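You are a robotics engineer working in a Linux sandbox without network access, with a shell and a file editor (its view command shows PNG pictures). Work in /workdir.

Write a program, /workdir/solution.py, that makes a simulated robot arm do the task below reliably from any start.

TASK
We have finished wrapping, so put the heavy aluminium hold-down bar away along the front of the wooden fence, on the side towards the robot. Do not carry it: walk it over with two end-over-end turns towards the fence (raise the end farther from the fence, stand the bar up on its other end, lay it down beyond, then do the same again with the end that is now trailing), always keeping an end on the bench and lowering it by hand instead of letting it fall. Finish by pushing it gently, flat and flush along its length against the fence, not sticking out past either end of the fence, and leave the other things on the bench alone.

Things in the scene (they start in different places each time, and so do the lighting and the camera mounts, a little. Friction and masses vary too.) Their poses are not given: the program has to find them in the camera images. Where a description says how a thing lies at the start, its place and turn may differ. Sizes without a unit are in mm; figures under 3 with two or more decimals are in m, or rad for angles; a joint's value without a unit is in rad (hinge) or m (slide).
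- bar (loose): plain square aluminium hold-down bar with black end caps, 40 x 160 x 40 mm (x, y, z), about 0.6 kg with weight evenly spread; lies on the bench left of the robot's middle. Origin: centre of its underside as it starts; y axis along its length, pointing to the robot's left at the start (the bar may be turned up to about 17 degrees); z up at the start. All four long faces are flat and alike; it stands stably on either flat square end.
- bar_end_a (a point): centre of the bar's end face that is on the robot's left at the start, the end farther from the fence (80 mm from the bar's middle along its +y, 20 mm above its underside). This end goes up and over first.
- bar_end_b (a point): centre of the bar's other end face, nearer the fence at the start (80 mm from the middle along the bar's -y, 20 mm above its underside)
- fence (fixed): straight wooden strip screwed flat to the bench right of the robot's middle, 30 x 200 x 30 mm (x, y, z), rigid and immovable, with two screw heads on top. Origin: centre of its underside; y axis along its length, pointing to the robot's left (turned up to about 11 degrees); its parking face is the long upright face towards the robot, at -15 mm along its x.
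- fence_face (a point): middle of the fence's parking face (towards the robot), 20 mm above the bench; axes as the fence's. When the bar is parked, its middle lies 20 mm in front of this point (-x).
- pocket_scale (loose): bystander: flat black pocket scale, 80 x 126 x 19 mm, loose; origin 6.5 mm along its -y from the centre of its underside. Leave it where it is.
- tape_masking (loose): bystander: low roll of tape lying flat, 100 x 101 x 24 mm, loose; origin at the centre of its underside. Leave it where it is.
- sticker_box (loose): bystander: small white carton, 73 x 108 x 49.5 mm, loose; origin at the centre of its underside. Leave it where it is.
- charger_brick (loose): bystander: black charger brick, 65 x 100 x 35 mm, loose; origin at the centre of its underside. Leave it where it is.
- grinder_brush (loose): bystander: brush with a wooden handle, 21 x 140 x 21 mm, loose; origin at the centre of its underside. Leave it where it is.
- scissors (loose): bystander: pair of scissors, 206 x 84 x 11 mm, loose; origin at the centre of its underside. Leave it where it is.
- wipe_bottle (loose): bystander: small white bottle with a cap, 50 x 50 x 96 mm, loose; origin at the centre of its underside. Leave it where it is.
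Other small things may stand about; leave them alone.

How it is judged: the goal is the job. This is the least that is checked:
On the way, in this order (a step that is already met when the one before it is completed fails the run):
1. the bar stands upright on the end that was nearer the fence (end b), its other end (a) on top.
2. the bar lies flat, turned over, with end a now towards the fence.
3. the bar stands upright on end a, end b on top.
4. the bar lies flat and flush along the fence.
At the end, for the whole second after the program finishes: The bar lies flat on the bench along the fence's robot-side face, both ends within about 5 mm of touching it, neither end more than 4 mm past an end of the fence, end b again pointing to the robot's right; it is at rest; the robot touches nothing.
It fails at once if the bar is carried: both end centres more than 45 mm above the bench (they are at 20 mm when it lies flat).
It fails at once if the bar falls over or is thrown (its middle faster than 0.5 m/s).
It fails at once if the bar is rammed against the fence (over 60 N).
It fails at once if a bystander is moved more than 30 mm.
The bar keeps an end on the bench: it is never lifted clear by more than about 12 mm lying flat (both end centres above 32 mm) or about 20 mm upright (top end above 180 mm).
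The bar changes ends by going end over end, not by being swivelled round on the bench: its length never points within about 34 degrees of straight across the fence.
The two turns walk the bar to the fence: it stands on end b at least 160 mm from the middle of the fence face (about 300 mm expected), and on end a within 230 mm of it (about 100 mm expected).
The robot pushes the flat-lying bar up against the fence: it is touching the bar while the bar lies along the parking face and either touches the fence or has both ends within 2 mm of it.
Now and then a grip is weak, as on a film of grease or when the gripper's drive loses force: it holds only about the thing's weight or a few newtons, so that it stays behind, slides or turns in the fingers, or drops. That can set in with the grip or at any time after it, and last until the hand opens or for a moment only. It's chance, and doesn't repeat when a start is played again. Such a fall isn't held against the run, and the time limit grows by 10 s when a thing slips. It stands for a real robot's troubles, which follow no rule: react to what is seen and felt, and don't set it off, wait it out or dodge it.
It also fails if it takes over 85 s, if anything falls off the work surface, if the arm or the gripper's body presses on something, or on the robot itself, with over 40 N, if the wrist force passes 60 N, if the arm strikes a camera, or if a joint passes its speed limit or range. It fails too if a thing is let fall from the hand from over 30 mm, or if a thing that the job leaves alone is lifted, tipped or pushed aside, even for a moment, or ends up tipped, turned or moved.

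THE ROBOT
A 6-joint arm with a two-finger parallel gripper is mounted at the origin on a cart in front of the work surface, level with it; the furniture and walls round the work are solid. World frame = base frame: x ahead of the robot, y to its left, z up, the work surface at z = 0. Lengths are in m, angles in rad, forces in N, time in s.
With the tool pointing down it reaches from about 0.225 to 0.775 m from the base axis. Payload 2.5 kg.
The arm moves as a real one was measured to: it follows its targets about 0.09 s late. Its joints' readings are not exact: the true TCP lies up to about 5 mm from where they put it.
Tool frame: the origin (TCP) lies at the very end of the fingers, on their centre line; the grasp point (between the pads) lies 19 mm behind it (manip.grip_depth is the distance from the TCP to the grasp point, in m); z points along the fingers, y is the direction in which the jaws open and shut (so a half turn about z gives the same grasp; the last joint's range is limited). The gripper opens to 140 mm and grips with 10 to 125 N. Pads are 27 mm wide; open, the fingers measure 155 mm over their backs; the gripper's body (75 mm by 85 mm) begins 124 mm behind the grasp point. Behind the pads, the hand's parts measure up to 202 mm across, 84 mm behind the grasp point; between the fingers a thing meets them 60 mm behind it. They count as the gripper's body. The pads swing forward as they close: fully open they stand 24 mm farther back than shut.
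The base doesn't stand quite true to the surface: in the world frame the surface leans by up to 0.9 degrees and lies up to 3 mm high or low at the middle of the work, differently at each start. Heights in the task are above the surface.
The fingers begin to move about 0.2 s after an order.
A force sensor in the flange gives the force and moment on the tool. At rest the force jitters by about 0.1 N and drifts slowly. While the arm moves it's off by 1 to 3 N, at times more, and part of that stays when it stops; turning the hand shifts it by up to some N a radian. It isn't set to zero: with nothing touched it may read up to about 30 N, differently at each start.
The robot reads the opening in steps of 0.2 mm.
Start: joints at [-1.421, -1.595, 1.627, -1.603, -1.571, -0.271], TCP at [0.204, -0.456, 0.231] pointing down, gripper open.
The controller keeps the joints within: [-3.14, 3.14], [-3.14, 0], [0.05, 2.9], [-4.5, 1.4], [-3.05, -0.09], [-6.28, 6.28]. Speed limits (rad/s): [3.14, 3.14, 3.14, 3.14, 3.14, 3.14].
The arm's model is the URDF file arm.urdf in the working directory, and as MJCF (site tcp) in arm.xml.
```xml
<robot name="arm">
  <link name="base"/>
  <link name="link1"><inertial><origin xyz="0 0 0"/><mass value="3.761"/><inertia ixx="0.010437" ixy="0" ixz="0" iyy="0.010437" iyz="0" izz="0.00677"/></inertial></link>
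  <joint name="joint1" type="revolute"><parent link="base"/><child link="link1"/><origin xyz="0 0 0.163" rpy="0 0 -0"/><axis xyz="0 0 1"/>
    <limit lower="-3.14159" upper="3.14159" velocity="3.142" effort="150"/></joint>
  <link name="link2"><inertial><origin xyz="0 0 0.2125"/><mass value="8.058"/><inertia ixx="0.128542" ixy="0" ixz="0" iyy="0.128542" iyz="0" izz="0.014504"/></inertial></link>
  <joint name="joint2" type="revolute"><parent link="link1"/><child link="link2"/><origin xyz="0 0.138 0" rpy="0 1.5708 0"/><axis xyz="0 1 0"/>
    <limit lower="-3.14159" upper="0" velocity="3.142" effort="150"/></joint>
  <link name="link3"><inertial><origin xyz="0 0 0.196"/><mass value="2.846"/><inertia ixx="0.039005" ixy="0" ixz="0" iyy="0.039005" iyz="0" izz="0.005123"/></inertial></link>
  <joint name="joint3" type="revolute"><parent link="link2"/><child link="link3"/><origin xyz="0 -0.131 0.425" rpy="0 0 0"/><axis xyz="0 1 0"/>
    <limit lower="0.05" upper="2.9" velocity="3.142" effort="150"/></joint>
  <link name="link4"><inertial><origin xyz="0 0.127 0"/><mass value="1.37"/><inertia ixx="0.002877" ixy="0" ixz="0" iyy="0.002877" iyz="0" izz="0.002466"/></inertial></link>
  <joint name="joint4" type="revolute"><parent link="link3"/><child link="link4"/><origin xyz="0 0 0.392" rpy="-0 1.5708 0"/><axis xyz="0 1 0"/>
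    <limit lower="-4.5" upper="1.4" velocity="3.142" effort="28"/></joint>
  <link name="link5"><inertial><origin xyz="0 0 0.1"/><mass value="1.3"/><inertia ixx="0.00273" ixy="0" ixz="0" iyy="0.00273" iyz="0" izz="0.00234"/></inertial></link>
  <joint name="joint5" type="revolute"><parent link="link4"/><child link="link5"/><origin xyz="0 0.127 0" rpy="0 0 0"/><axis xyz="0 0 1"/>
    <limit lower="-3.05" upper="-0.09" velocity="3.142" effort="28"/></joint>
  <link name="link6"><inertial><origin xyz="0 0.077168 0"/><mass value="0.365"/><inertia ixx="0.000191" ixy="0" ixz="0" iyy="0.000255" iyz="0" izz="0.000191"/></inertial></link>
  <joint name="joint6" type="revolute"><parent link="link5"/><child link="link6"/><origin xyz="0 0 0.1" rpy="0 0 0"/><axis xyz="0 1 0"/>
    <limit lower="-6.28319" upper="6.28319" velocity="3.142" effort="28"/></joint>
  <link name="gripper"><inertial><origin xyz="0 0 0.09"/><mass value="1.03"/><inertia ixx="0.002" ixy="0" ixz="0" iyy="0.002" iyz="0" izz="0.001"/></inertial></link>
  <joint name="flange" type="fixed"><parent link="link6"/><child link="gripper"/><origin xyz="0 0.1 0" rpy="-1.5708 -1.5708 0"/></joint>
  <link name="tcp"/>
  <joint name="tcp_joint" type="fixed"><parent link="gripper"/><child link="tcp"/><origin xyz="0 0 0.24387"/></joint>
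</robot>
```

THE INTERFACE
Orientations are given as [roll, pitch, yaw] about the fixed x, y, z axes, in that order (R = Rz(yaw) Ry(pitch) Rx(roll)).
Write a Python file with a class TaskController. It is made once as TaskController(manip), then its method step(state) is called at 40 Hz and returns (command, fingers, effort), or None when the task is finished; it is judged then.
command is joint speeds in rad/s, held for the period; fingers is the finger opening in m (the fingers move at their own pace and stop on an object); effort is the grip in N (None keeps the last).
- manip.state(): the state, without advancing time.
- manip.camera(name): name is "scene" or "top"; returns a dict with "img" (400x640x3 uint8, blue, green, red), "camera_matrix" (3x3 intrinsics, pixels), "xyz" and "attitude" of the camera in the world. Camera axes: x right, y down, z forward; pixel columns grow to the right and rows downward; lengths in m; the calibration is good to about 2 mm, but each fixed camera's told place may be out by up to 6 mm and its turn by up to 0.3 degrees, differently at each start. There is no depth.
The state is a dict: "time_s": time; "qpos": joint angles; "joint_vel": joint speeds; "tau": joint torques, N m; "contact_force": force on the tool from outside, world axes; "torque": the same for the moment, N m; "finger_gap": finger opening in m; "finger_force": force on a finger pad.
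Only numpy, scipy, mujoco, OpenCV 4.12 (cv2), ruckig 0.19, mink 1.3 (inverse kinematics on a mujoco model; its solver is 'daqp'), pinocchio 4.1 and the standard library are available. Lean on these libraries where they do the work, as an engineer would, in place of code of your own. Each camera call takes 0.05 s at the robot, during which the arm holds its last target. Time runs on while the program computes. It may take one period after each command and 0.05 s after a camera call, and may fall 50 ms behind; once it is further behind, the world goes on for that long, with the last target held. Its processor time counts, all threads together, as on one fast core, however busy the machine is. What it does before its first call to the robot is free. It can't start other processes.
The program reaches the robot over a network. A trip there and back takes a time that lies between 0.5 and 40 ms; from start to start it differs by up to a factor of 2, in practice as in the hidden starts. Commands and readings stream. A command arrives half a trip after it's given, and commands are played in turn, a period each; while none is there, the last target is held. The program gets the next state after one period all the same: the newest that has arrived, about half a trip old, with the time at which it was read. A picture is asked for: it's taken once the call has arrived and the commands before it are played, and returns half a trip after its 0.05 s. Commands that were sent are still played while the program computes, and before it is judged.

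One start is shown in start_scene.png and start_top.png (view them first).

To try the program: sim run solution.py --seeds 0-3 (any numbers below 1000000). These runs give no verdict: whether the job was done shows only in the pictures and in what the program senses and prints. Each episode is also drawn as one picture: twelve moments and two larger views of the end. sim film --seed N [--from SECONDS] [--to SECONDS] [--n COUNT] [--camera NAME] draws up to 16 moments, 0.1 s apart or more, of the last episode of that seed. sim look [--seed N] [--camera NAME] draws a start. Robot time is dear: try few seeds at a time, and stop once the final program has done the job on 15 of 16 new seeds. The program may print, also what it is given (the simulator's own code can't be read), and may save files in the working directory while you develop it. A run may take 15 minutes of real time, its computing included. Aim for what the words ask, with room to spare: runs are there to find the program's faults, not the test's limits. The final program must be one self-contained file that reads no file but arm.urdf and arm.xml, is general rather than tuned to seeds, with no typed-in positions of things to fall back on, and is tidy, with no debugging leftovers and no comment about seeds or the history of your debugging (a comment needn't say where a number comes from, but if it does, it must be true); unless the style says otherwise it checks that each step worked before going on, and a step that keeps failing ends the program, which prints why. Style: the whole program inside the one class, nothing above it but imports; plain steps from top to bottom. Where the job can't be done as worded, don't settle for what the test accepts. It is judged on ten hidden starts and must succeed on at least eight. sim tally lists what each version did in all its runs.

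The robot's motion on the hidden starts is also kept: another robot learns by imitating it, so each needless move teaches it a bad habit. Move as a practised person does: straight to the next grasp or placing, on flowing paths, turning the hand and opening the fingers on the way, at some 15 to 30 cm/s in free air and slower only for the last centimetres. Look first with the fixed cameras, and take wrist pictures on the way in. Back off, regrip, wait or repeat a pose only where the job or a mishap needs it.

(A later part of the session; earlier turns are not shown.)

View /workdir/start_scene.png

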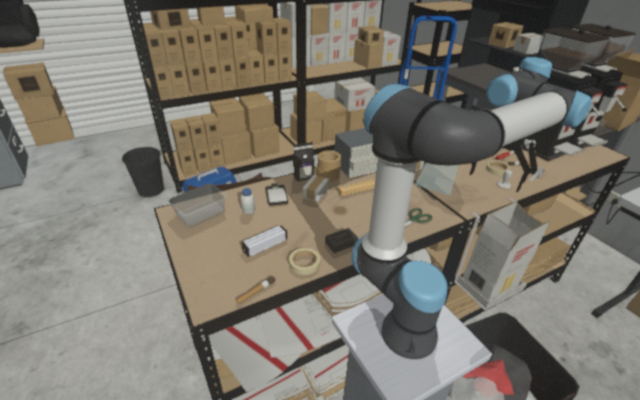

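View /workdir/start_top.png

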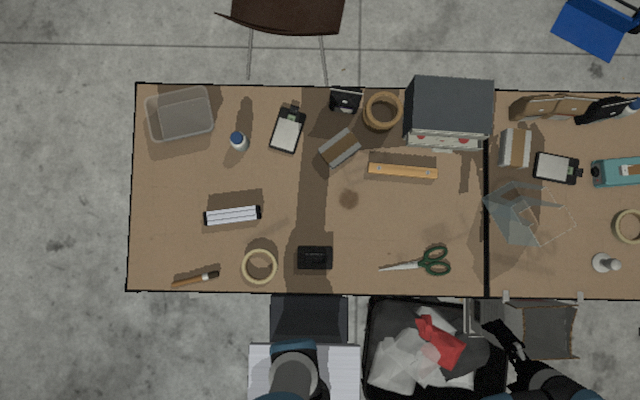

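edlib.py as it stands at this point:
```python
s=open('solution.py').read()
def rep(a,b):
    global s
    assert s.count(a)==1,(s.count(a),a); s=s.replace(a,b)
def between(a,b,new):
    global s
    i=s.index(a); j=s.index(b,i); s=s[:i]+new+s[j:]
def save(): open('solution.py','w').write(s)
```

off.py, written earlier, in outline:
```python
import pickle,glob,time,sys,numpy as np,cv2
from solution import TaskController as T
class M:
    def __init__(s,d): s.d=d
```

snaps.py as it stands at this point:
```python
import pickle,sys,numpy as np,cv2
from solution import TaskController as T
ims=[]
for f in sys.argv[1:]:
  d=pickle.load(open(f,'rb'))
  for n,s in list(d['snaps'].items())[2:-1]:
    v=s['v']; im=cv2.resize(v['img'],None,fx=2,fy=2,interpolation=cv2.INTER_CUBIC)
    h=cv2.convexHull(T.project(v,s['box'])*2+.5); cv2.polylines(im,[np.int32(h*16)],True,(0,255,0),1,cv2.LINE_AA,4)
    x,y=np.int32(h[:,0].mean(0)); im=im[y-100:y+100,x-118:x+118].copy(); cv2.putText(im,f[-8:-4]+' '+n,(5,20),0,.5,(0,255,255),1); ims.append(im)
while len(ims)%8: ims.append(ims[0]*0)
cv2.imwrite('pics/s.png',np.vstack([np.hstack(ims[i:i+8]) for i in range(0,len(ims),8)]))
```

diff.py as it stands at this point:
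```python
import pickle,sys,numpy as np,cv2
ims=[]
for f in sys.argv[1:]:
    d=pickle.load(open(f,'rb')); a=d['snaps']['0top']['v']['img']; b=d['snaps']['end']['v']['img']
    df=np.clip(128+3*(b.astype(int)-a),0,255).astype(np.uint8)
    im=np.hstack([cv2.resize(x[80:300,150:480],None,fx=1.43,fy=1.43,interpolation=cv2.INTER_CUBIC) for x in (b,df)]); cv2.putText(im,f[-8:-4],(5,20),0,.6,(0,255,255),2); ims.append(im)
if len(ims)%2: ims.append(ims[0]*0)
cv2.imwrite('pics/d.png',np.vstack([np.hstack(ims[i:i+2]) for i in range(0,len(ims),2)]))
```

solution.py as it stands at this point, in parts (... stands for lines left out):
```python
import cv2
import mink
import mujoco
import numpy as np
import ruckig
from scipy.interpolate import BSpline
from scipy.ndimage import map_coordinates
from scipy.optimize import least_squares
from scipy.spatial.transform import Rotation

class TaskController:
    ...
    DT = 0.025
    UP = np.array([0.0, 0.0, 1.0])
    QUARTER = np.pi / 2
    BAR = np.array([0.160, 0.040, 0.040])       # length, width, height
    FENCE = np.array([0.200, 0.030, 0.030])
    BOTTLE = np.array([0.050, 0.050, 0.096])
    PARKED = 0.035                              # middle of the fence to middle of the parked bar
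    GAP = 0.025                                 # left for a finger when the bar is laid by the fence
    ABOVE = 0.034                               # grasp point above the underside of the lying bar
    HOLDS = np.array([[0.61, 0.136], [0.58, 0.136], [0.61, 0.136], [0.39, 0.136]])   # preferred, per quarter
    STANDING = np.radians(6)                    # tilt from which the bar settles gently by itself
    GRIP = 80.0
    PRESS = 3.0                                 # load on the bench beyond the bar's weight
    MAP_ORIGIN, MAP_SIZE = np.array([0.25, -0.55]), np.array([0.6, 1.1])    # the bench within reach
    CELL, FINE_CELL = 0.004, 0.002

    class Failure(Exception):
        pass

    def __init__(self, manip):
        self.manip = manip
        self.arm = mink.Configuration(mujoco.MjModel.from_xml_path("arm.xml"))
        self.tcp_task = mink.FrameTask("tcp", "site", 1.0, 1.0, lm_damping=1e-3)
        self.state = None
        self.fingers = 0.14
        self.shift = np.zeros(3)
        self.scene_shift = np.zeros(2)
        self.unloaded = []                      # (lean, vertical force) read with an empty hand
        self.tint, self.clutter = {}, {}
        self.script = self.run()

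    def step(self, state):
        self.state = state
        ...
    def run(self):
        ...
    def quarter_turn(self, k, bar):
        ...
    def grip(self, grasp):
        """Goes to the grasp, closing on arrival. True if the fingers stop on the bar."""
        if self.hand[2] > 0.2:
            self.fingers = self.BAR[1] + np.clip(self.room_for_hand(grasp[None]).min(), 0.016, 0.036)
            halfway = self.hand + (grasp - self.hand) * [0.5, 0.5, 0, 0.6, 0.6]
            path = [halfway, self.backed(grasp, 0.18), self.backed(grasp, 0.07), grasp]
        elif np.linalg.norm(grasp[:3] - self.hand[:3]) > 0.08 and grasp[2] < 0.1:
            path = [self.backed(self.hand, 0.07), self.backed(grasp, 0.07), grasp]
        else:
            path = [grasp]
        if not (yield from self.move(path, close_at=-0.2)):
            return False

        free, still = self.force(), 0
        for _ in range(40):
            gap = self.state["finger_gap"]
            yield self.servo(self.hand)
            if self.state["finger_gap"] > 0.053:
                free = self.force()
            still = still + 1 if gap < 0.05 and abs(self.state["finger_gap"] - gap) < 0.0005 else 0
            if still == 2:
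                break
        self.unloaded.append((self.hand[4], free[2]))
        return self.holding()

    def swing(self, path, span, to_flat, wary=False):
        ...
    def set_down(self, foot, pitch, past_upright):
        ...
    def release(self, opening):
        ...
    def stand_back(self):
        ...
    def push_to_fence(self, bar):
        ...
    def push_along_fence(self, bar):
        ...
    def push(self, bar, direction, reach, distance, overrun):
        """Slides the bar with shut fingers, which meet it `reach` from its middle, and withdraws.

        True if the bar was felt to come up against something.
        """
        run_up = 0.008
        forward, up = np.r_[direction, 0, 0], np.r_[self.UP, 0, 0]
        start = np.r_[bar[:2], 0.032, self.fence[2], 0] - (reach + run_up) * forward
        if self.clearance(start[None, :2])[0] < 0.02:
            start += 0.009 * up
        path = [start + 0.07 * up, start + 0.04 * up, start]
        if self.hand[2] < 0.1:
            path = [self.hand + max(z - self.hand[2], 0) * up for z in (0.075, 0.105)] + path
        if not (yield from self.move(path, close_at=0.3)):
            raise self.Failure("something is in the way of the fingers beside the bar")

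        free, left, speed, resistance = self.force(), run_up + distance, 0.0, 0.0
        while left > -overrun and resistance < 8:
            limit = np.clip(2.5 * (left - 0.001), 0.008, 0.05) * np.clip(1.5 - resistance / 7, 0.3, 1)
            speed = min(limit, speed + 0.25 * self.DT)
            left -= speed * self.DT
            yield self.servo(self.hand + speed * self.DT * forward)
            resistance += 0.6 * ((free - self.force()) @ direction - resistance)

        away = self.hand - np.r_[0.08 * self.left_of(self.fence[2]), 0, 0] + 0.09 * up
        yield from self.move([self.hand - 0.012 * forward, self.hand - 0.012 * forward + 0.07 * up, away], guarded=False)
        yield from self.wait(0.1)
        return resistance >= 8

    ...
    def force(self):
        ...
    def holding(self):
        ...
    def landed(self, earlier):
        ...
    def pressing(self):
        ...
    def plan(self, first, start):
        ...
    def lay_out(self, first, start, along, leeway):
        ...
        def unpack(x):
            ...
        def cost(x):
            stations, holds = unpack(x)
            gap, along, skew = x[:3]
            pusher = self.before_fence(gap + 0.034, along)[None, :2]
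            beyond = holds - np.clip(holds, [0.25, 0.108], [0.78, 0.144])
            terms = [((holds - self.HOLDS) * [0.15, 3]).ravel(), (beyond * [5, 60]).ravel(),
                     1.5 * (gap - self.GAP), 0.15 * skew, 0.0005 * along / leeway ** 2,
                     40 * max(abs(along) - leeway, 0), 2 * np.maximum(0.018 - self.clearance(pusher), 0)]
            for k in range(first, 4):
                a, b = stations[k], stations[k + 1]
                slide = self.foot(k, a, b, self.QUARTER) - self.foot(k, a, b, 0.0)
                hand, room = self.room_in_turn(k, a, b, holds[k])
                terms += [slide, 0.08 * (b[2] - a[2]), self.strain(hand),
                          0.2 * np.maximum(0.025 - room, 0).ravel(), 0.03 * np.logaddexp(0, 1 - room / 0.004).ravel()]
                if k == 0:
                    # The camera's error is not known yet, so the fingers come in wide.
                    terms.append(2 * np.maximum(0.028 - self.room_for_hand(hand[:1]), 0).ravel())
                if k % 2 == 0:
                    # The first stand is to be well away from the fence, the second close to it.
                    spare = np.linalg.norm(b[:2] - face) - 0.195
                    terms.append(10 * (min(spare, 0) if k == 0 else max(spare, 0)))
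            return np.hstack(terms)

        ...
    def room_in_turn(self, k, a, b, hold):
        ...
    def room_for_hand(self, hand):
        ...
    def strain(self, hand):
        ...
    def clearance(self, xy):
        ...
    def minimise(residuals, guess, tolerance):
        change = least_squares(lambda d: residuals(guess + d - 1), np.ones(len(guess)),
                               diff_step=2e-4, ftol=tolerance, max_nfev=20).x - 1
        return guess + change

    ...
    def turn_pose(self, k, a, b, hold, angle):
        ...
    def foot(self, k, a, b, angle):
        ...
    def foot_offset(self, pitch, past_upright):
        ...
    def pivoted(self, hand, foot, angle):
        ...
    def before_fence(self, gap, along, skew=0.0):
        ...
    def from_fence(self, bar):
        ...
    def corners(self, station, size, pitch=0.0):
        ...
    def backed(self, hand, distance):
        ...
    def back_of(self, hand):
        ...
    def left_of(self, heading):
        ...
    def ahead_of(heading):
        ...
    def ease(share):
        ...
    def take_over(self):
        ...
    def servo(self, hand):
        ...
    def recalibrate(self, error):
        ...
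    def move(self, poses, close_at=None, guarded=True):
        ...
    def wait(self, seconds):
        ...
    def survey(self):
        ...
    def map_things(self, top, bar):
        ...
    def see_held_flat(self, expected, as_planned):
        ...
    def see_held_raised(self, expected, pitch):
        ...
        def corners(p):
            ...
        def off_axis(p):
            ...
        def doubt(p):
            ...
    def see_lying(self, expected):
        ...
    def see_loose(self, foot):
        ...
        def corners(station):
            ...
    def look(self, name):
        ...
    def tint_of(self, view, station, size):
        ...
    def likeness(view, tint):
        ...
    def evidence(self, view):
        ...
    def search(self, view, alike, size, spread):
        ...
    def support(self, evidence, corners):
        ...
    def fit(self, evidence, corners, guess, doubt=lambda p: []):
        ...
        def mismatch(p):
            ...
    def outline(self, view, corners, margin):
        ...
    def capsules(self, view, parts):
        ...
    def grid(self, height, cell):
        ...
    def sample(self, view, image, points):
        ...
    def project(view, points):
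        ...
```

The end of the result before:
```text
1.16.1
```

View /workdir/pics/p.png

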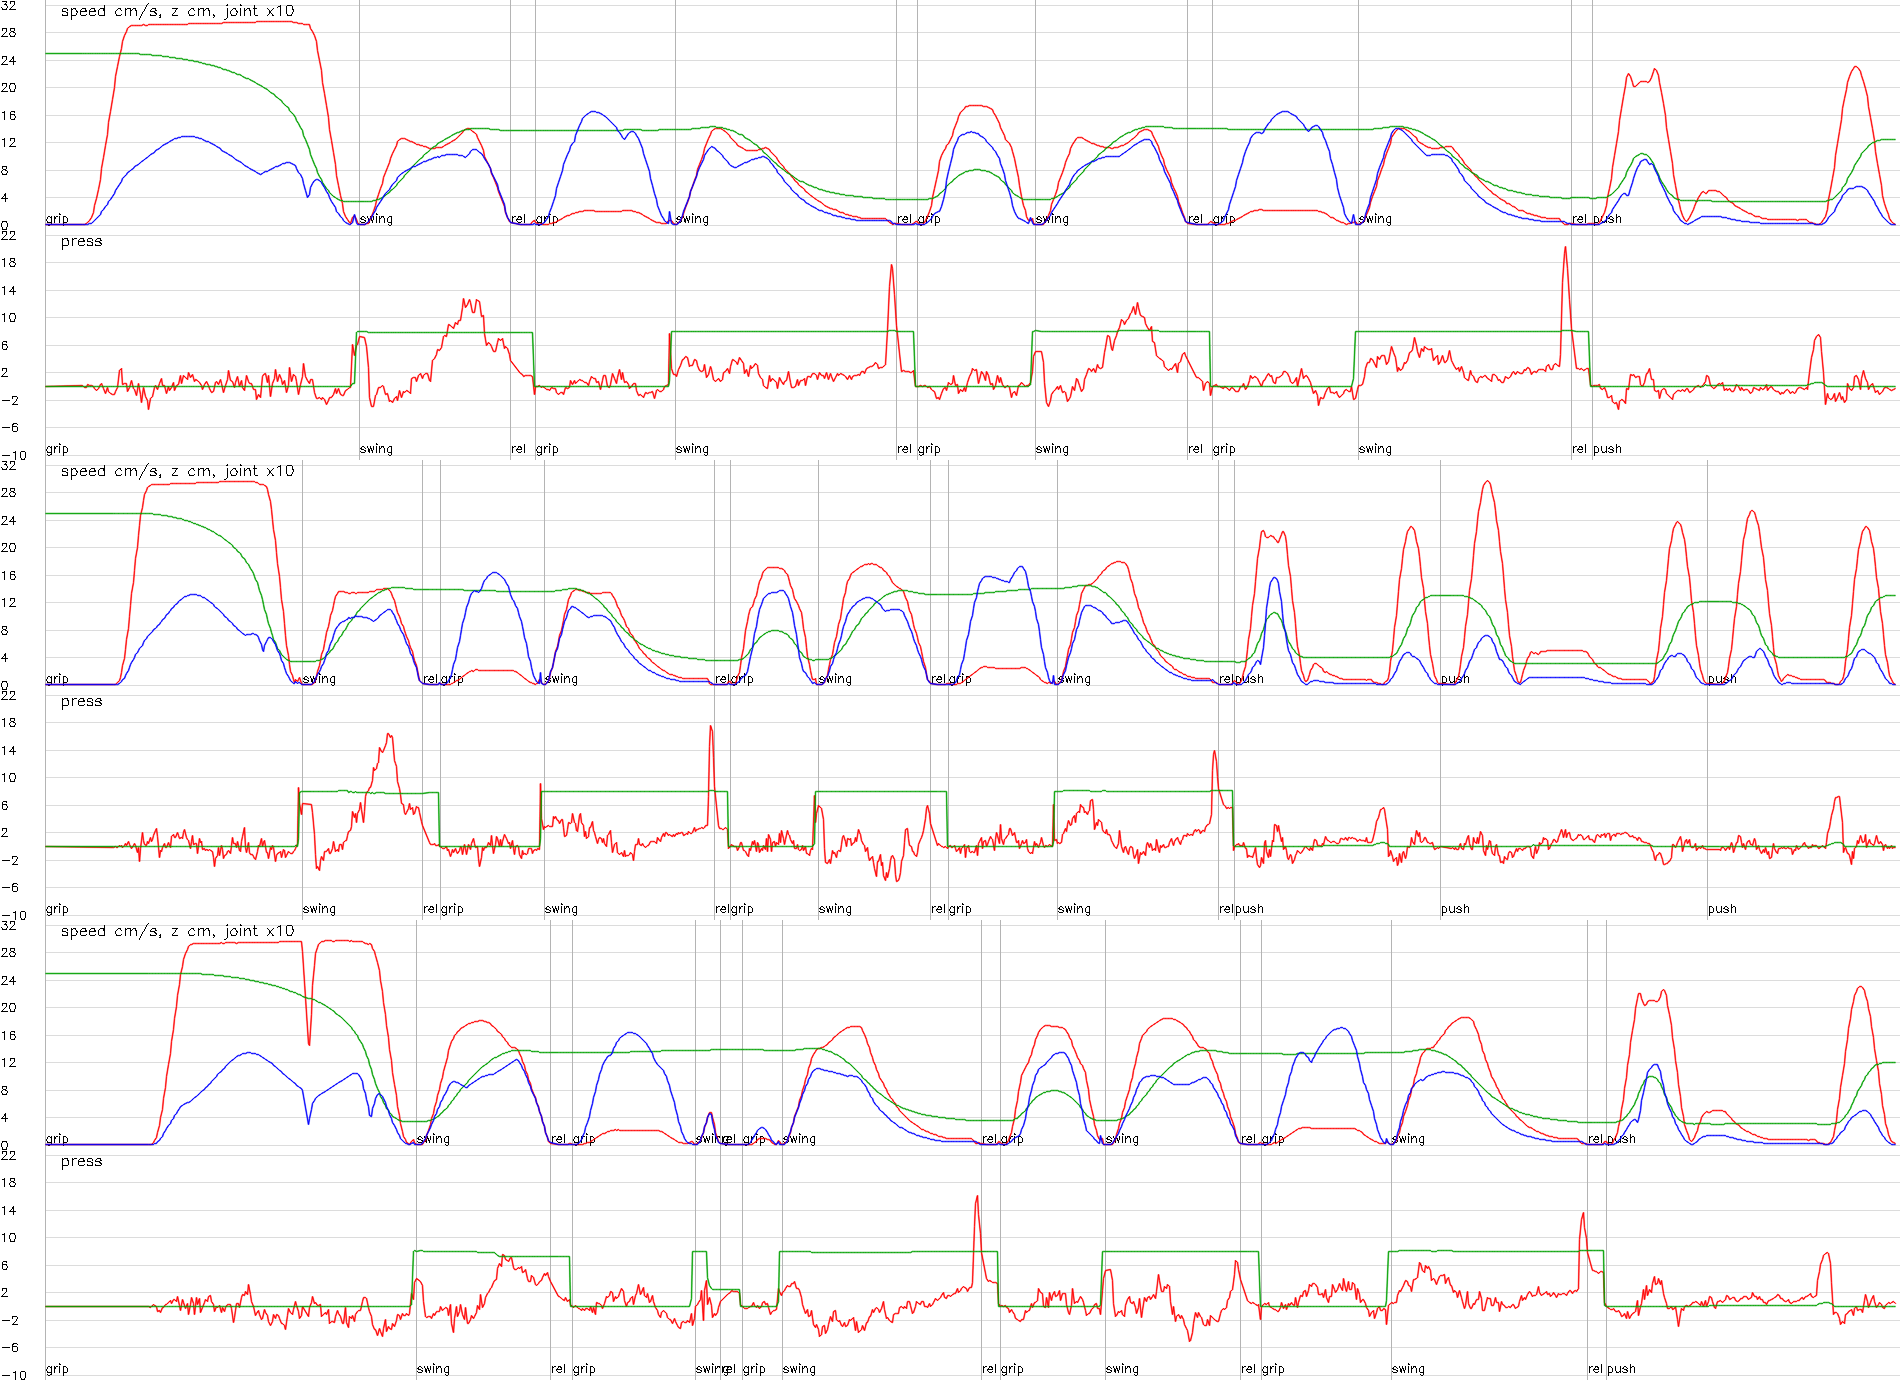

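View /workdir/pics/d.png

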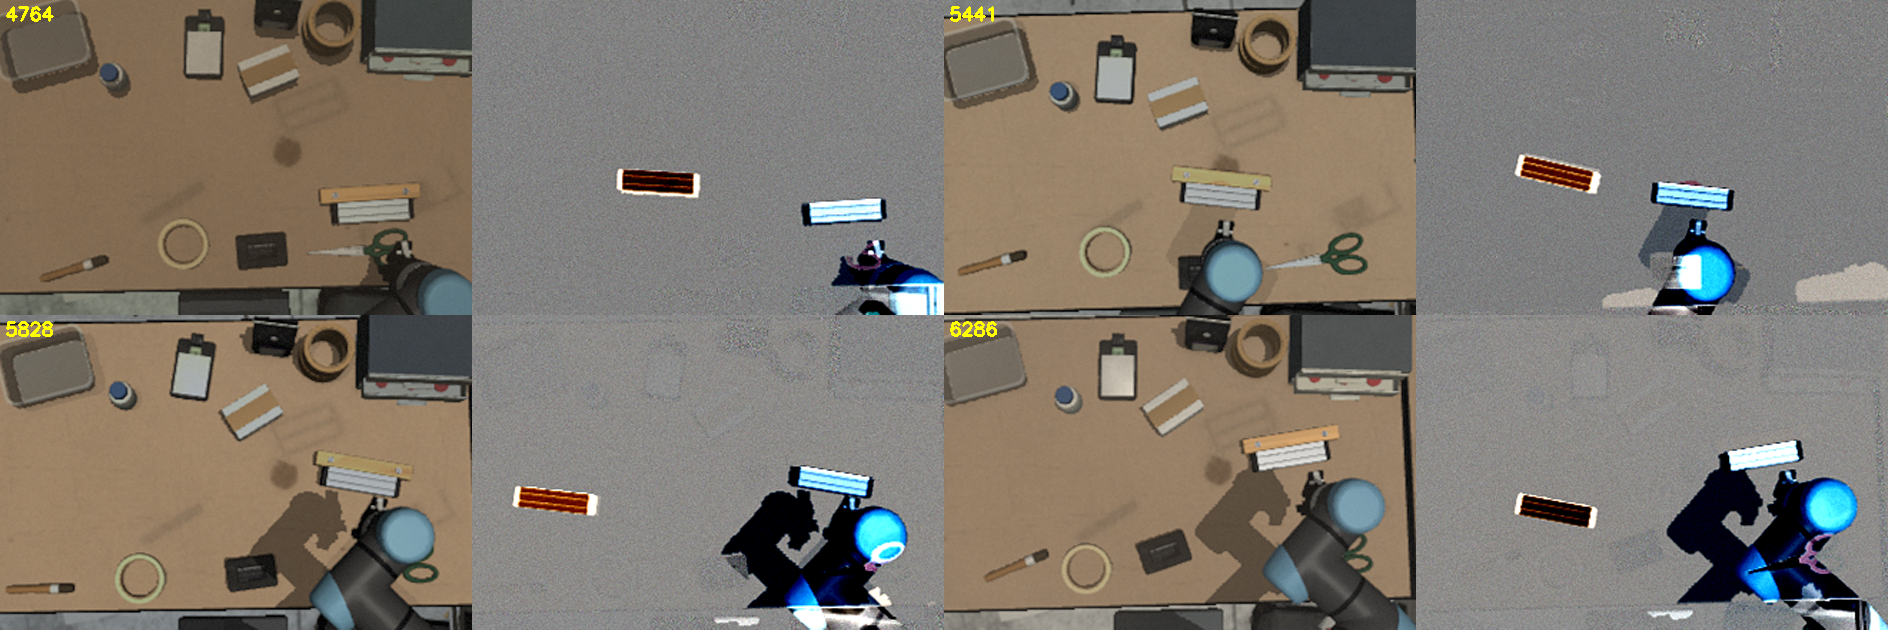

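```bash
cd /workdir; cat > ed.py <<'E'
from edlib import *
rep("import cv2\n","import gc\n\nimport cv2\n")
rep("""        self.script = self.run()
""","""        self.script = self.run()
        cv2.setNumThreads(1)
        gc.freeze()                             # a full collection would stall the arm in mid-move
""")
rep("PRESS = 3.0 ","PRESS = 4.0 ")
rep("np.clip(2.5 * (left - 0.001), 0.008, 0.05)","np.clip(3.5 * (left - 0.001), 0.008, 0.06)")
rep("diff_step=2e-4, ftol=tolerance, max_nfev=20)",'method="lm", x_scale=1.0, diff_step=2e-4, ftol=tolerance, max_nfev=20)')
save()
E
cp solution.py pre.py; python ed.py; python off.py 'data/c*.pkl' | cut -c1-4,5-200 | awk '{print}' | sed 's/\[\[35, 136\], \[33, 136\], \[35, 136\], \[22, 136\]\]//'
cat > ext.py <<'E'
from off import *
import itertools
d=pickle.load(open('data/c00.pkl','rb')); c=T(M(d)); c.state=d['st']; c.take_over(); c.survey(); c.room[:]=.2; c.bottles=c.bottles[:0]
worst=[]
for bx,by,bh,fx,fy,fh in itertools.product((.44,.66),(.05,.33),(-17,17),(.47,.68),(-.1,-.34),(-11,11)):
    if by-fy<.24 or bx-fx>.12 and by-fy<.35: continue
    c.fence=np.array([fx,fy,np.radians(fh-90)]); bar=np.array([bx,by,np.radians(bh-90)]); c.plan(0,bar); R=c.route
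    c.take_over(); c.shift=np.zeros(3); ms=0; err=0; q3=9; q5=[]
    def go(h):
        global ms,err,q3
        v=c.servo(h)[0]; ms=max(ms,abs(v).max()); q3=min(q3,c.arm.q[2]); q5.append(c.arm.q[4])
    for k in range(4):
        g=c.turn_pose(k,R[k],R[k+1],c.holds[k],0.)
        path=[c.hand+(g-c.hand)*[.5,.5,0,.6,.6],c.backed(g,.18),c.backed(g,.07),g] if k==0 else [c.backed(c.hand,.07),c.backed(g,.07),g] if k==2 else [g]
        for cmd in c.move(path): ms=max(ms,abs(cmd[0]).max()); q3=min(q3,c.arm.q[2]); q5.append(c.arm.q[4])
        for a in np.arange(0,1.571,.025): go(c.turn_pose(k,R[k],R[k+1],c.holds[k],a))
    tight=min(c.room_in_turn(k,R[k],R[k+1],c.holds[k])[1].min() for k in range(4))
    face=c.fence[:2]-.015*c.left_of(c.fence[2])[:2]
    print((bx,by,bh,fx,fy,fh),'v %.2f q3 %.2f q5 %.2f %.2f'%(ms,q3,min(q5),max(q5)),'tight %.0f'%(tight*1e3),'head %.0f'%np.degrees(abs(R[:,2]-c.fence[2]).max()),'stands %.0f %.0f'%tuple(1e3*np.linalg.norm(R[[1,3],:2]-face,axis=1)),np.degrees(c.holds[:,0]).round())
E
python ext.py
```

```text
c00  [[0.79, 0.21]] 128 [-75. -87. -96. -95. -93.] [7, 7, 6, 1] agk [ 0. 26. -1.] tight 17.3 0.26 0.17
c01  [[0.78, 0.2]] 88 [-104.  -93.  -85.  -90.  -97.] [11, 11, 11, 11] agk [ 0. 29.  3.] tight 16.3 0.24 0.24
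c02  [[0.76, 0.2]] 65 [-107. -100.  -94.  -90.  -86.] [1, 1, 1, 2] agk [ 0. 27. -1.] tight 18.4 0.24 0.31
c03  [[0.77, 0.21]] 115 [-87. -84. -82. -87. -95.] [13, 13, 13, 13] agk [-0. 30.  3.] tight 16.7 0.27 0.24
c04  [[0.72, 0.2]] 61 [-105. -108. -109. -103.  -99.] [31, 31, 31, 31] agk [ 1. 28. -1.] tight 13.7 0.24 0.41
c05  [[0.73, 0.21]] 136 [-97. -92. -88. -92. -97.] [40, 40, 40, 40] agk [-2. 31.  3.] tight 17.7 0.25 0.27
c06  [[0.76, 0.21]] 119 [-99. -90. -84. -83. -83.] [50, 50, 50, 50] agk [-2. 26. -0.] tight 17.4 0.24 0.23
c07  [[0.78, 0.18]] 53 [-94. -92. -91. -92. -95.] [1, 1, 1, 2] agk [-0. 24. -1.] tight 15.5 0.24 0.28
c08  [[0.74, 0.21]] 67 [-80. -82. -84. -87. -91.] [45, 45, 45, 45] agk [-2. 30.  2.] tight 18.2 0.25 0.16
c09  [[0.77, 0.17]] 60 [-81. -93. -99. -90. -82.] [25, 16, 9, 9] agk [ 0. 27. -2.] tight 11.0 0.23 0.45
c10  [[0.72, 0.19]] 57 [-102.  -89.  -79.  -78.  -81.] [13, 13, 13, 13] agk [-0. 29.  2.] tight 18.0 0.26 0.22
c11  [[0.77, 0.19]] 90 [-106.  -93.  -83.  -87.  -95.] [9, 9, 9, 9] agk [ 0. 30.  4.] tight 16.7 0.23 0.21
c12  [[0.76, 0.21]] 63 [-77. -84. -89. -88. -86.] [9, 9, 9, 8] agk [-0. 26. -1.] tight 17.1 0.28 0.18
c13  [[0.78, 0.2]] 119 [-101.  -93.  -87.  -91.  -96.] [7, 7, 7, 7] agk [-0. 29.  3.] tight 16.9 0.25 0.18
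c14  [[0.74, 0.18]] 70 [-105.  -92.  -87.  -95. -101.] [23, 16, 8, 32] agk [ 1. 15. -7.] tight 4.3 0.26 1.72
c15  [[0.77, 0.17]] 90 [-98. -81. -69. -79. -95.] [16, 16, 16, 16] agk [ 0. 32.  6.] tight 14.6 0.24 0.23
c16 [[35, 136], [33, 136], [35, 136], [22, 131]] [[0.72, 0.23]] 53 [ -95. -102. -107.  -99.  -86.] [22, 22, 24, 34] agk [-75.  20.   2.] tight 5.6 0.23 1.51
c17  [[0.63, 0.21]] 91 [-104.  -95.  -89.  -88.  -88.] [33, 33, 33, 33] agk [-1. 27.  0.] tight 18.0 0.26 0.3
c18  [[0.73, 0.24]] 112 [-95. -86. -78. -78. -80.] [7, 7, 7, 7] agk [ 0. 28.  1.] tight 17.7 0.29 0.19
c19  [[0.78, 0.23]] 78 [-105.  -98.  -91.  -89.  -89.] [25, 25, 25, 25] agk [ 1. 28.  0.] tight 18.4 0.26 0.23
c20  [[0.71, 0.2]] 48 [-89. -93. -95. -90. -82.] [5, 5, 6, 3] agk [-0. 26. -3.] tight 15.0 0.24 0.42
c21  [[0.69, 0.32]] 56 [-104.  -92.  -85.  -87.  -94.] [43, 43, 43, 43] agk [-2. 34.  5.] tight 18.9 0.26 0.31
c22  [[0.74, 0.2]] 60 [-104.  -90.  -82.  -86.  -93.] [19, 17, 17, 17] agk [-1. 31.  4.] tight 17.2 0.23 0.25
c23 [[40, 143], [33, 136], [35, 136], [22, 136]] [[0.7, 0.27]] 15 [-85. -91. -95. -91. -85.] [20, 21, 21, 20] agk [-1. 25. -2.] tight 7.3 0.21 0.25
c24  [[0.71, 0.25]] 77 [-90. -90. -91. -95. -99.] [27, 27, 27, 27] agk [ 1. 26.  0.] tight 16.7 0.28 0.18
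c25  [[0.71, 0.16]] 87 [-94. -94. -93. -89. -85.] [7, 7, 7, 7] agk [-0. 26. -2.] tight 17.7 0.24 0.29
c26  [[0.78, 0.23]] 120 [-83. -87. -90. -94. -97.] [5, 5, 5, 5] agk [ 0. 26.  0.] tight 16.9 0.24 0.16
c27  [[0.79, 0.16]] 125 [-96. -94. -92. -93. -95.] [33, 33, 33, 33] agk [-1. 28.  1.] tight 17.8 0.23 0.17
c28  [[0.78, 0.22]] 105 [-106.  -96.  -87.  -84.  -81.] [18, 18, 18, 18] agk [-1. 26. -1.] tight 17.8 0.25 0.29
c29  [[0.71, 0.24]] 47 [-98. -94. -91. -91. -92.] [24, 24, 24, 24] agk [-1. 28.  1.] tight 18.0 0.25 0.18
c30  [[0.73, 0.18]] 49 [-87. -84. -83. -89. -96.] [8, 8, 8, 8] agk [ 0. 28.  2.] tight 16.0 0.24 0.18
c31  [[0.76, 0.22]] 106 [ -91.  -98. -103. -101.  -98.] [19, 19, 18, 18] agk [ 1. 26. -1.] tight 14.1 0.25 0.24
c32  [[0.7, 0.27]] 63 [-96. -93. -91. -88. -87.] [15, 15, 15, 15] agk [-1. 27. -1.] tight 15.7 0.26 0.29
c33  [[0.71, 0.23]] 57 [-99. -84. -74. -77. -84.] [31, 31, 31, 31] agk [-1. 33.  5.] tight 17.8 0.25 0.23
c34 [[35, 136], [33, 135], [35, 136], [22, 136]] [[0.73, 0.19]] 93 [ -85.  -93. -100.  -91.  -83.] [12, 12, 4, 3] agk [ 0. 26. -3.] tight 9.5 0.25 0.41
c35 [[35, 136], [33, 136], [35, 136], [22, 138]] [[0.78, 0.19]] 38 [-75. -87. -98. -91. -84.] [12, 12, 15, 20] agk [ 0. 13. -3.] tight 6.0 0.28 1.57
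(0.44, 0.05, -17, 0.47, -0.34, -11) v 1.76 q3 1.46 q5 -2.75 -0.98 tight 17 head 8 stands 297 111 [35. 33. 35. 22.]
(0.44, 0.05, -17, 0.47, -0.34, 11) v 1.80 q3 1.36 q5 -2.69 -0.98 tight 19 head 28 stands 298 110 [35. 33. 35. 22.]
(0.44, 0.05, -17, 0.68, -0.34, -11) v 2.13 q3 0.61 q5 -2.59 -1.10 tight 16 head 40 stands 365 141 [35. 33. 36. 22.]
(0.44, 0.05, -17, 0.68, -0.34, 11) v 2.27 q3 0.61 q5 -2.55 -1.03 tight 22 head 28 stands 366 143 [35. 33. 35. 22.]
(0.44, 0.05, 17, 0.47, -0.34, -11) v 1.74 q3 1.48 q5 -2.75 -1.04 tight 17 head 28 stands 295 106 [35. 33. 35. 22.]
(0.44, 0.05, 17, 0.47, -0.34, 11) v 1.76 q3 1.40 q5 -2.73 -1.03 tight 15 head 21 stands 296 110 [35. 33. 35. 22.]
(0.44, 0.05, 17, 0.68, -0.34, -11) v 1.90 q3 0.62 q5 -2.67 -1.12 tight 16 head 35 stands 342 128 [35. 33. 35. 22.]
(0.44, 0.05, 17, 0.68, -0.34, 11) v 2.14 q3 0.61 q5 -2.58 -1.17 tight 19 head 13 stands 347 131 [35. 33. 38. 22.]
(0.44, 0.33, -17, 0.47, -0.1, -11) v 1.84 q3 0.87 q5 -2.53 -0.70 tight 17 head 8 stands 327 121 [35. 33. 35. 22.]
(0.44, 0.33, -17, 0.47, -0.1, 11) v 1.96 q3 0.87 q5 -2.61 -0.70 tight 18 head 28 stands 328 119 [35. 33. 35. 22.]
(0.44, 0.33, -17, 0.47, -0.34, -11) v 2.05 q3 0.87 q5 -2.73 -0.76 tight 20 head 7 stands 507 182 [35. 33. 35. 22.]
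(0.44, 0.33, -17, 0.47, -0.34, 11) v 1.79 q3 0.87 q5 -2.75 -0.78 tight 16 head 28 stands 508 174 [35. 33. 35. 22.]
(0.44, 0.33, -17, 0.68, -0.1, -11) v 1.70 q3 0.87 q5 -2.75 -0.80 tight 16 head 38 stands 389 148 [35. 33. 35. 22.]
(0.44, 0.33, -17, 0.68, -0.1, 11) v 1.72 q3 0.87 q5 -2.75 -0.80 tight 18 head 28 stands 391 146 [35. 33. 35. 22.]
(0.44, 0.33, -17, 0.68, -0.34, -11) v 1.70 q3 0.87 q5 -2.72 -0.83 tight 22 head 27 stands 545 195 [35. 33. 35. 22.]
(0.44, 0.33, -17, 0.68, -0.34, 11) v 1.90 q3 0.76 q5 -2.64 -0.84 tight 19 head 28 stands 548 195 [35. 33. 35. 22.]
(0.44, 0.33, 17, 0.47, -0.1, -11) v 1.66 q3 1.36 q5 -2.50 -0.76 tight 17 head 28 stands 325 115 [35. 33. 35. 22.]
(0.44, 0.33, 17, 0.47, -0.1, 11) v 1.83 q3 1.36 q5 -2.57 -0.75 tight 17 head 20 stands 325 119 [35. 33. 35. 22.]
(0.44, 0.33, 17, 0.47, -0.34, -11) v 2.00 q3 1.36 q5 -2.73 -0.83 tight 17 head 28 stands 506 177 [35. 33. 35. 22.]
(0.44, 0.33, 17, 0.47, -0.34, 11) v 1.77 q3 1.36 q5 -2.75 -0.83 tight 11 head 15 stands 506 172 [35. 33. 35. 22.]
(0.44, 0.33, 17, 0.68, -0.1, -11) v 1.69 q3 1.26 q5 -2.74 -0.89 tight 15 head 36 stands 369 138 [35. 33. 35. 22.]
(0.44, 0.33, 17, 0.68, -0.1, 11) v 1.72 q3 1.18 q5 -2.75 -0.88 tight 17 head 12 stands 370 135 [35. 33. 35. 22.]
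(0.44, 0.33, 17, 0.68, -0.34, -11) v 1.70 q3 0.98 q5 -2.74 -0.90 tight 21 head 28 stands 534 195 [35. 33. 35. 22.]
(0.44, 0.33, 17, 0.68, -0.34, 11) v 1.78 q3 0.77 q5 -2.69 -0.90 tight 18 head 6 stands 534 187 [35. 33. 35. 22.]
(0.66, 0.05, -17, 0.47, -0.34, -11) v 1.83 q3 0.88 q5 -2.61 -0.67 tight 16 head 28 stands 326 121 [35. 33. 35. 22.]
(0.66, 0.05, -17, 0.47, -0.34, 11) v 2.07 q3 0.88 q5 -2.60 -0.66 tight 13 head 55 stands 335 160 [35. 33. 35. 22.]
(0.66, 0.05, -17, 0.68, -0.34, -11) v 1.69 q3 0.88 q5 -2.75 -0.79 tight 17 head 6 stands 296 110 [35. 33. 35. 22.]
(0.66, 0.05, -17, 0.68, -0.34, 11) v 1.74 q3 0.73 q5 -2.73 -0.78 tight 19 head 28 stands 297 110 [35. 33. 35. 22.]
(0.66, 0.05, 17, 0.47, -0.34, -11) v 1.74 q3 1.09 q5 -2.57 -0.73 tight 15 head 31 stands 345 127 [35. 33. 35. 22.]
(0.66, 0.05, 17, 0.47, -0.34, 11) v 2.28 q3 1.21 q5 -2.64 -0.76 tight 6 head 41 stands 358 169 [35. 33. 35. 22.]
(0.66, 0.05, 17, 0.68, -0.34, -11) v 1.68 q3 0.95 q5 -2.74 -0.88 tight 17 head 28 stands 295 106 [35. 33. 35. 22.]
(0.66, 0.05, 17, 0.68, -0.34, 11) v 1.70 q3 0.80 q5 -2.75 -0.86 tight 14 head 23 stands 296 111 [35. 33. 35. 22.]
(0.66, 0.33, -17, 0.47, -0.1, -11) v 2.60 q3 0.05 q5 -2.33 -0.41 tight 17 head 22 stands 346 125 [22. 38. 35. 22.]
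(0.66, 0.33, -17, 0.47, -0.1, 11) v 2.60 q3 0.05 q5 -2.30 -0.40 tight 12 head 49 stands 356 167 [22. 39. 35. 22.]
(0.66, 0.33, -17, 0.47, -0.34, -11) v 2.60 q3 0.05 q5 -2.62 -0.42 tight 16 head 11 stands 523 179 [21. 33. 35. 22.]
(0.66, 0.33, -17, 0.47, -0.34, 11) v 2.60 q3 0.05 q5 -2.68 -0.42 tight 10 head 35 stands 520 176 [21. 33. 35. 22.]
(0.66, 0.33, -17, 0.68, -0.1, -11) v 2.60 q3 0.05 q5 -2.61 -0.46 tight 17 head 8 stands 326 119 [21. 34. 35. 22.]
(0.66, 0.33, -17, 0.68, -0.1, 11) v 2.60 q3 0.05 q5 -2.69 -0.45 tight 18 head 28 stands 327 118 [21. 34. 35. 22.]
(0.66, 0.33, -17, 0.68, -0.34, -11) v 2.60 q3 0.05 q5 -2.74 -0.50 tight 19 head 9 stands 507 180 [21. 33. 35. 22.]
(0.66, 0.33, -17, 0.68, -0.34, 11) v 2.60 q3 0.05 q5 -2.75 -0.50 tight 16 head 28 stands 507 174 [21. 33. 35. 22.]
(0.66, 0.33, 17, 0.47, -0.1, -11) v 1.97 q3 0.56 q5 -2.29 -0.65 tight 16 head 28 stands 365 131 [35. 36. 35. 22.]
(0.66, 0.33, 17, 0.47, -0.1, 11) v 1.77 q3 0.74 q5 -2.57 -0.67 tight 6 head 34 stands 379 174 [35. 33. 35. 22.]
(0.66, 0.33, 17, 0.47, -0.34, -11) v 1.81 q3 0.80 q5 -2.61 -0.67 tight 11 head 28 stands 534 181 [35. 33. 35. 22.]
(0.66, 0.33, 17, 0.47, -0.34, 11) v 2.03 q3 0.74 q5 -2.64 -0.66 tight 9 head 41 stands 529 177 [35. 33. 35. 22.]
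(0.66, 0.33, 17, 0.68, -0.1, -11) v 1.90 q3 0.69 q5 -2.56 -0.70 tight 17 head 28 stands 325 116 [35. 33. 35. 22.]
(0.66, 0.33, 17, 0.68, -0.1, 11) v 1.88 q3 0.65 q5 -2.64 -0.68 tight 17 head 21 stands 325 119 [35. 33. 35. 22.]
(0.66, 0.33, 17, 0.68, -0.34, -11) v 1.67 q3 0.80 q5 -2.73 -0.75 tight 17 head 28 stands 506 176 [35. 33. 35. 22.]
(0.66, 0.33, 17, 0.68, -0.34, 11) v 1.69 q3 0.80 q5 -2.75 -0.72 tight 13 head 20 stands 506 173 [35. 33. 35. 22.]
```

```bash
cd /workdir; cat > ed.py <<'E'
from edlib import *
rep('''            halfway = self.hand + (grasp - self.hand) * [0.5, 0.5, 0, 0.6, 0.6]
            path = [halfway, self.backed(grasp, 0.18), self.backed(grasp, 0.07), grasp]''','''            halfway = self.hand + (grasp - self.hand) * [0.5, 0.5, 0, 0.7, 0.4]
            over = self.backed(grasp, 0.07) * [1, 1, 1, 1, 0.6] + [0, 0, 0.07, 0, 0]
            path = [halfway, over, self.backed(grasp, 0.07), grasp]''')
rep('''                    terms.append(2 * np.maximum(0.028 - self.room_for_hand(hand[:1]), 0).ravel())
''','''                    terms.append(2 * np.maximum(0.028 - self.room_for_hand(hand[:1]), 0).ravel())
                    terms.append(self.strain(self.backed(hand[0], 0.03)[None]))
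''')
rep('''                terms += [slide, 0.08 * (b[2] - a[2]), self.strain(hand),
''','''                terms += [slide, 0.08 * (b[2] - a[2]), 2 * max(abs(b[2] - self.fence[2]) - 0.65, 0), self.strain(hand),
''')
save()
E
python ed.py; python - <<'E'
s=open('ext.py').read()
s=s.replace("[c.hand+(g-c.hand)*[.5,.5,0,.6,.6],c.backed(g,.18),c.backed(g,.07),g]","[c.hand+(g-c.hand)*[.5,.5,0,.7,.4],c.backed(g,.07)*[1,1,1,1,.6]+[0,0,.07,0,0],c.backed(g,.07),g]")
s=s.replace("for cmd in c.move(path): ms","for cmd in c.move(path): dev+=[abs((c.hand-g)[:3]@c.left_of(g[3]))*1e3] if c.hand[2]<.07 and k==0 else []; ms").replace("q5=[]","q5=[]; dev=[]").replace("'tight %.0f'","'dev %.1f'%max(dev),'tight %.0f'").replace("(.44,.66),(.05,.33)","(.6,.66),(.05,.33)")
open('ext.py','w').write(s)
E
python ext.py | awk '$2=="0.33," || $0 ~ /head [345]/'
cat > inj2.py <<'E'

_Dbg=TaskController
class TaskController(_Dbg):
    n=0; miss=False
    def grip(s,g):
        s.n+=1; s.miss=s.n in (2,5)
        r=yield from super().grip(g); s.miss=False
        return r
    def step(s,st):
        r=super().step(st)
        return (r[0],.068,r[2]) if r is not None and s.miss else r
E
cat solution.py dbg_tail.py inj2.py > injA.py; cat solution.py dbg_tail.py > dbg.py; rm logs/*; sim run injA.py --seeds 28 | grep -v drawn; python snaps.py logs/*; python diff.py logs/*
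```

View /workdir/pics/s.png

```text
(0.6, 0.05, -17, 0.47, -0.34, 11) v 1.85 q3 1.22 q5 -2.75 -0.74 dev 0.2 tight 11 head 37 stands 308 119 [35. 33. 35. 22.]
(0.6, 0.05, 17, 0.47, -0.34, 11) v 2.05 q3 1.45 q5 -2.73 -0.81 dev 0.5 tight 10 head 37 stands 322 127 [35. 33. 35. 22.]
(0.6, 0.33, -17, 0.47, -0.1, -11) v 2.37 q3 0.52 q5 -2.37 -0.51 dev 0.2 tight 18 head 16 stands 337 121 [28. 33. 35. 22.]
(0.6, 0.33, -17, 0.47, -0.1, 11) v 2.17 q3 0.52 q5 -2.46 -0.51 dev 0.2 tight 15 head 37 stands 336 126 [28. 33. 35. 22.]
(0.6, 0.33, -17, 0.47, -0.34, -11) v 1.97 q3 0.52 q5 -2.66 -0.55 dev 0.2 tight 16 head 6 stands 513 177 [28. 33. 35. 22.]
(0.6, 0.33, -17, 0.47, -0.34, 11) v 2.13 q3 0.52 q5 -2.71 -0.55 dev 0.2 tight 11 head 30 stands 512 176 [28. 33. 35. 22.]
(0.6, 0.33, -17, 0.68, -0.1, -11) v 1.83 q3 0.52 q5 -2.66 -0.57 dev 0.2 tight 17 head 16 stands 335 125 [28. 33. 35. 22.]
(0.6, 0.33, -17, 0.68, -0.1, 11) v 1.78 q3 0.52 q5 -2.72 -0.57 dev 0.2 tight 18 head 28 stands 336 122 [28. 33. 35. 22.]
(0.6, 0.33, -17, 0.68, -0.34, -11) v 1.70 q3 0.52 q5 -2.75 -0.63 dev 0.2 tight 19 head 16 stands 513 185 [28. 33. 35. 22.]
(0.6, 0.33, -17, 0.68, -0.34, 11) v 1.70 q3 0.52 q5 -2.74 -0.63 dev 0.2 tight 16 head 28 stands 513 176 [28. 33. 35. 22.]
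(0.6, 0.33, 17, 0.47, -0.1, -11) v 1.80 q3 0.67 q5 -2.33 -0.64 dev 0.6 tight 17 head 28 stands 350 126 [35. 33. 35. 22.]
(0.6, 0.33, 17, 0.47, -0.1, 11) v 1.91 q3 0.75 q5 -2.42 -0.64 dev 0.6 tight 13 head 37 stands 347 129 [35. 33. 35. 22.]
(0.6, 0.33, 17, 0.47, -0.34, -11) v 1.87 q3 1.02 q5 -2.63 -0.69 dev 0.6 tight 16 head 28 stands 521 178 [35. 33. 35. 22.]
(0.6, 0.33, 17, 0.47, -0.34, 11) v 2.08 q3 1.03 q5 -2.67 -0.68 dev 0.6 tight 10 head 35 stands 518 176 [35. 33. 35. 22.]
(0.6, 0.33, 17, 0.68, -0.1, -11) v 1.87 q3 1.07 q5 -2.62 -0.75 dev 0.6 tight 16 head 28 stands 327 118 [35. 33. 35. 22.]
(0.6, 0.33, 17, 0.68, -0.1, 11) v 1.82 q3 1.05 q5 -2.69 -0.73 dev 0.6 tight 18 head 11 stands 328 118 [35. 33. 35. 22.]
(0.6, 0.33, 17, 0.68, -0.34, -11) v 1.69 q3 1.04 q5 -2.74 -0.78 dev 0.6 tight 18 head 28 stands 508 180 [35. 33. 35. 22.]
(0.6, 0.33, 17, 0.68, -0.34, 11) v 1.70 q3 0.81 q5 -2.75 -0.76 dev 0.6 tight 16 head 13 stands 508 174 [35. 33. 35. 22.]
(0.66, 0.05, -17, 0.47, -0.34, 11) v 2.10 q3 0.98 q5 -2.70 -0.70 dev 0.3 tight 5 head 37 stands 343 173 [35. 33. 35. 22.]
(0.66, 0.05, 17, 0.47, -0.34, -11) v 1.74 q3 1.08 q5 -2.57 -0.73 dev 0.6 tight 15 head 31 stands 345 127 [35. 33. 35. 22.]
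(0.66, 0.05, 17, 0.47, -0.34, 11) v 1.77 q3 1.24 q5 -2.71 -0.76 dev 0.6 tight 7 head 37 stands 352 174 [35. 33. 35. 22.]
(0.66, 0.33, -17, 0.47, -0.1, -11) v 2.22 q3 0.51 q5 -2.32 -0.39 dev 0.1 tight 17 head 22 stands 348 127 [18. 33. 35. 22.]
(0.66, 0.33, -17, 0.47, -0.1, 11) v 2.24 q3 0.51 q5 -2.33 -0.39 dev 0.1 tight 10 head 37 stands 359 164 [18. 33. 35. 22.]
(0.66, 0.33, -17, 0.47, -0.34, -11) v 2.30 q3 0.51 q5 -2.61 -0.38 dev 0.1 tight 16 head 12 stands 521 179 [18. 33. 35. 22.]
(0.66, 0.33, -17, 0.47, -0.34, 11) v 2.32 q3 0.51 q5 -2.67 -0.40 dev 0.1 tight 9 head 36 stands 524 195 [18. 33. 35. 22.]
(0.66, 0.33, -17, 0.68, -0.1, -11) v 2.16 q3 0.51 q5 -2.59 -0.41 dev 0.1 tight 18 head 6 stands 325 119 [18. 35. 35. 22.]
(0.66, 0.33, -17, 0.68, -0.1, 11) v 2.19 q3 0.51 q5 -2.68 -0.41 dev 0.1 tight 18 head 28 stands 326 118 [18. 34. 35. 22.]
(0.66, 0.33, -17, 0.68, -0.34, -11) v 1.99 q3 0.51 q5 -2.75 -0.48 dev 0.1 tight 17 head 12 stands 511 180 [18. 33. 35. 22.]
(0.66, 0.33, -17, 0.68, -0.34, 11) v 2.08 q3 0.52 q5 -2.75 -0.46 dev 0.1 tight 15 head 28 stands 507 174 [18. 33. 35. 22.]
(0.66, 0.33, 17, 0.47, -0.1, -11) v 1.98 q3 0.56 q5 -2.29 -0.65 dev 0.7 tight 15 head 28 stands 365 131 [35. 36. 35. 22.]
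(0.66, 0.33, 17, 0.47, -0.1, 11) v 1.89 q3 0.87 q5 -2.60 -0.70 dev 0.7 tight 6 head 26 stands 378 173 [35. 33. 35. 22.]
(0.66, 0.33, 17, 0.47, -0.34, -11) v 1.81 q3 0.80 q5 -2.61 -0.67 dev 0.7 tight 11 head 28 stands 534 181 [35. 33. 35. 22.]
(0.66, 0.33, 17, 0.47, -0.34, 11) v 2.03 q3 0.78 q5 -2.65 -0.66 dev 0.7 tight 9 head 37 stands 529 176 [35. 33. 35. 22.]
(0.66, 0.33, 17, 0.68, -0.1, -11) v 1.90 q3 0.69 q5 -2.56 -0.70 dev 0.7 tight 17 head 28 stands 325 116 [35. 33. 35. 22.]
(0.66, 0.33, 17, 0.68, -0.1, 11) v 1.88 q3 0.65 q5 -2.64 -0.68 dev 0.7 tight 17 head 21 stands 325 119 [35. 33. 35. 22.]
(0.66, 0.33, 17, 0.68, -0.34, -11) v 1.67 q3 0.87 q5 -2.73 -0.75 dev 0.7 tight 17 head 28 stands 506 176 [35. 33. 35. 22.]
(0.66, 0.33, 17, 0.68, -0.34, 11) v 1.69 q3 0.83 q5 -2.75 -0.72 dev 0.7 tight 13 head 20 stands 506 173 [35. 33. 35. 22.]
seed 28: ran (38.83 s, 0.92 s of it while the program computed)
  peaks (forces smoothed over 0.04 s; joint_speed as a share of its limit): {'wrist_N': 21.53, 'joint_speed': 0.55}
  printed:
    4.8 flat [-1.2  0.9] shift [ 1.6 -0.5  0. ] z 34.0
    7.2 raised [-0.1 -0.7] pitch 90.5 exp 90.0 z 144.4
    The bar is not in the hand in quarter turn 2; looking for it
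    12.3 loose (array([ 0.568,  0.146, -1.714]), True)
    17.8 flat [-0.2  2.8] shift [ 1.8 -6.4  3.6] z 34.6
    19.8 flat [-0.2 -0.5] shift [ 1.4 -6.4  3.6] z 34.0
    22.0 raised [ 0.1 -0.5] pitch 89.7 exp 90.0 z 134.3
    The bar is not in the hand in quarter turn 4; looking for it
    27.3 loose (array([ 0.582, -0.092, -1.47 ]), True)
    32.9 flat [0.  0.9] shift [ 1.9 -6.3  3.2] z 33.9
    37.3 lying [-0.6  0.6 -0.1]
    Parked: widest gap 0.8 mm, -0.6 mm off the fence's middle
    /workdir/logs/f6648.pkl
1 run
```

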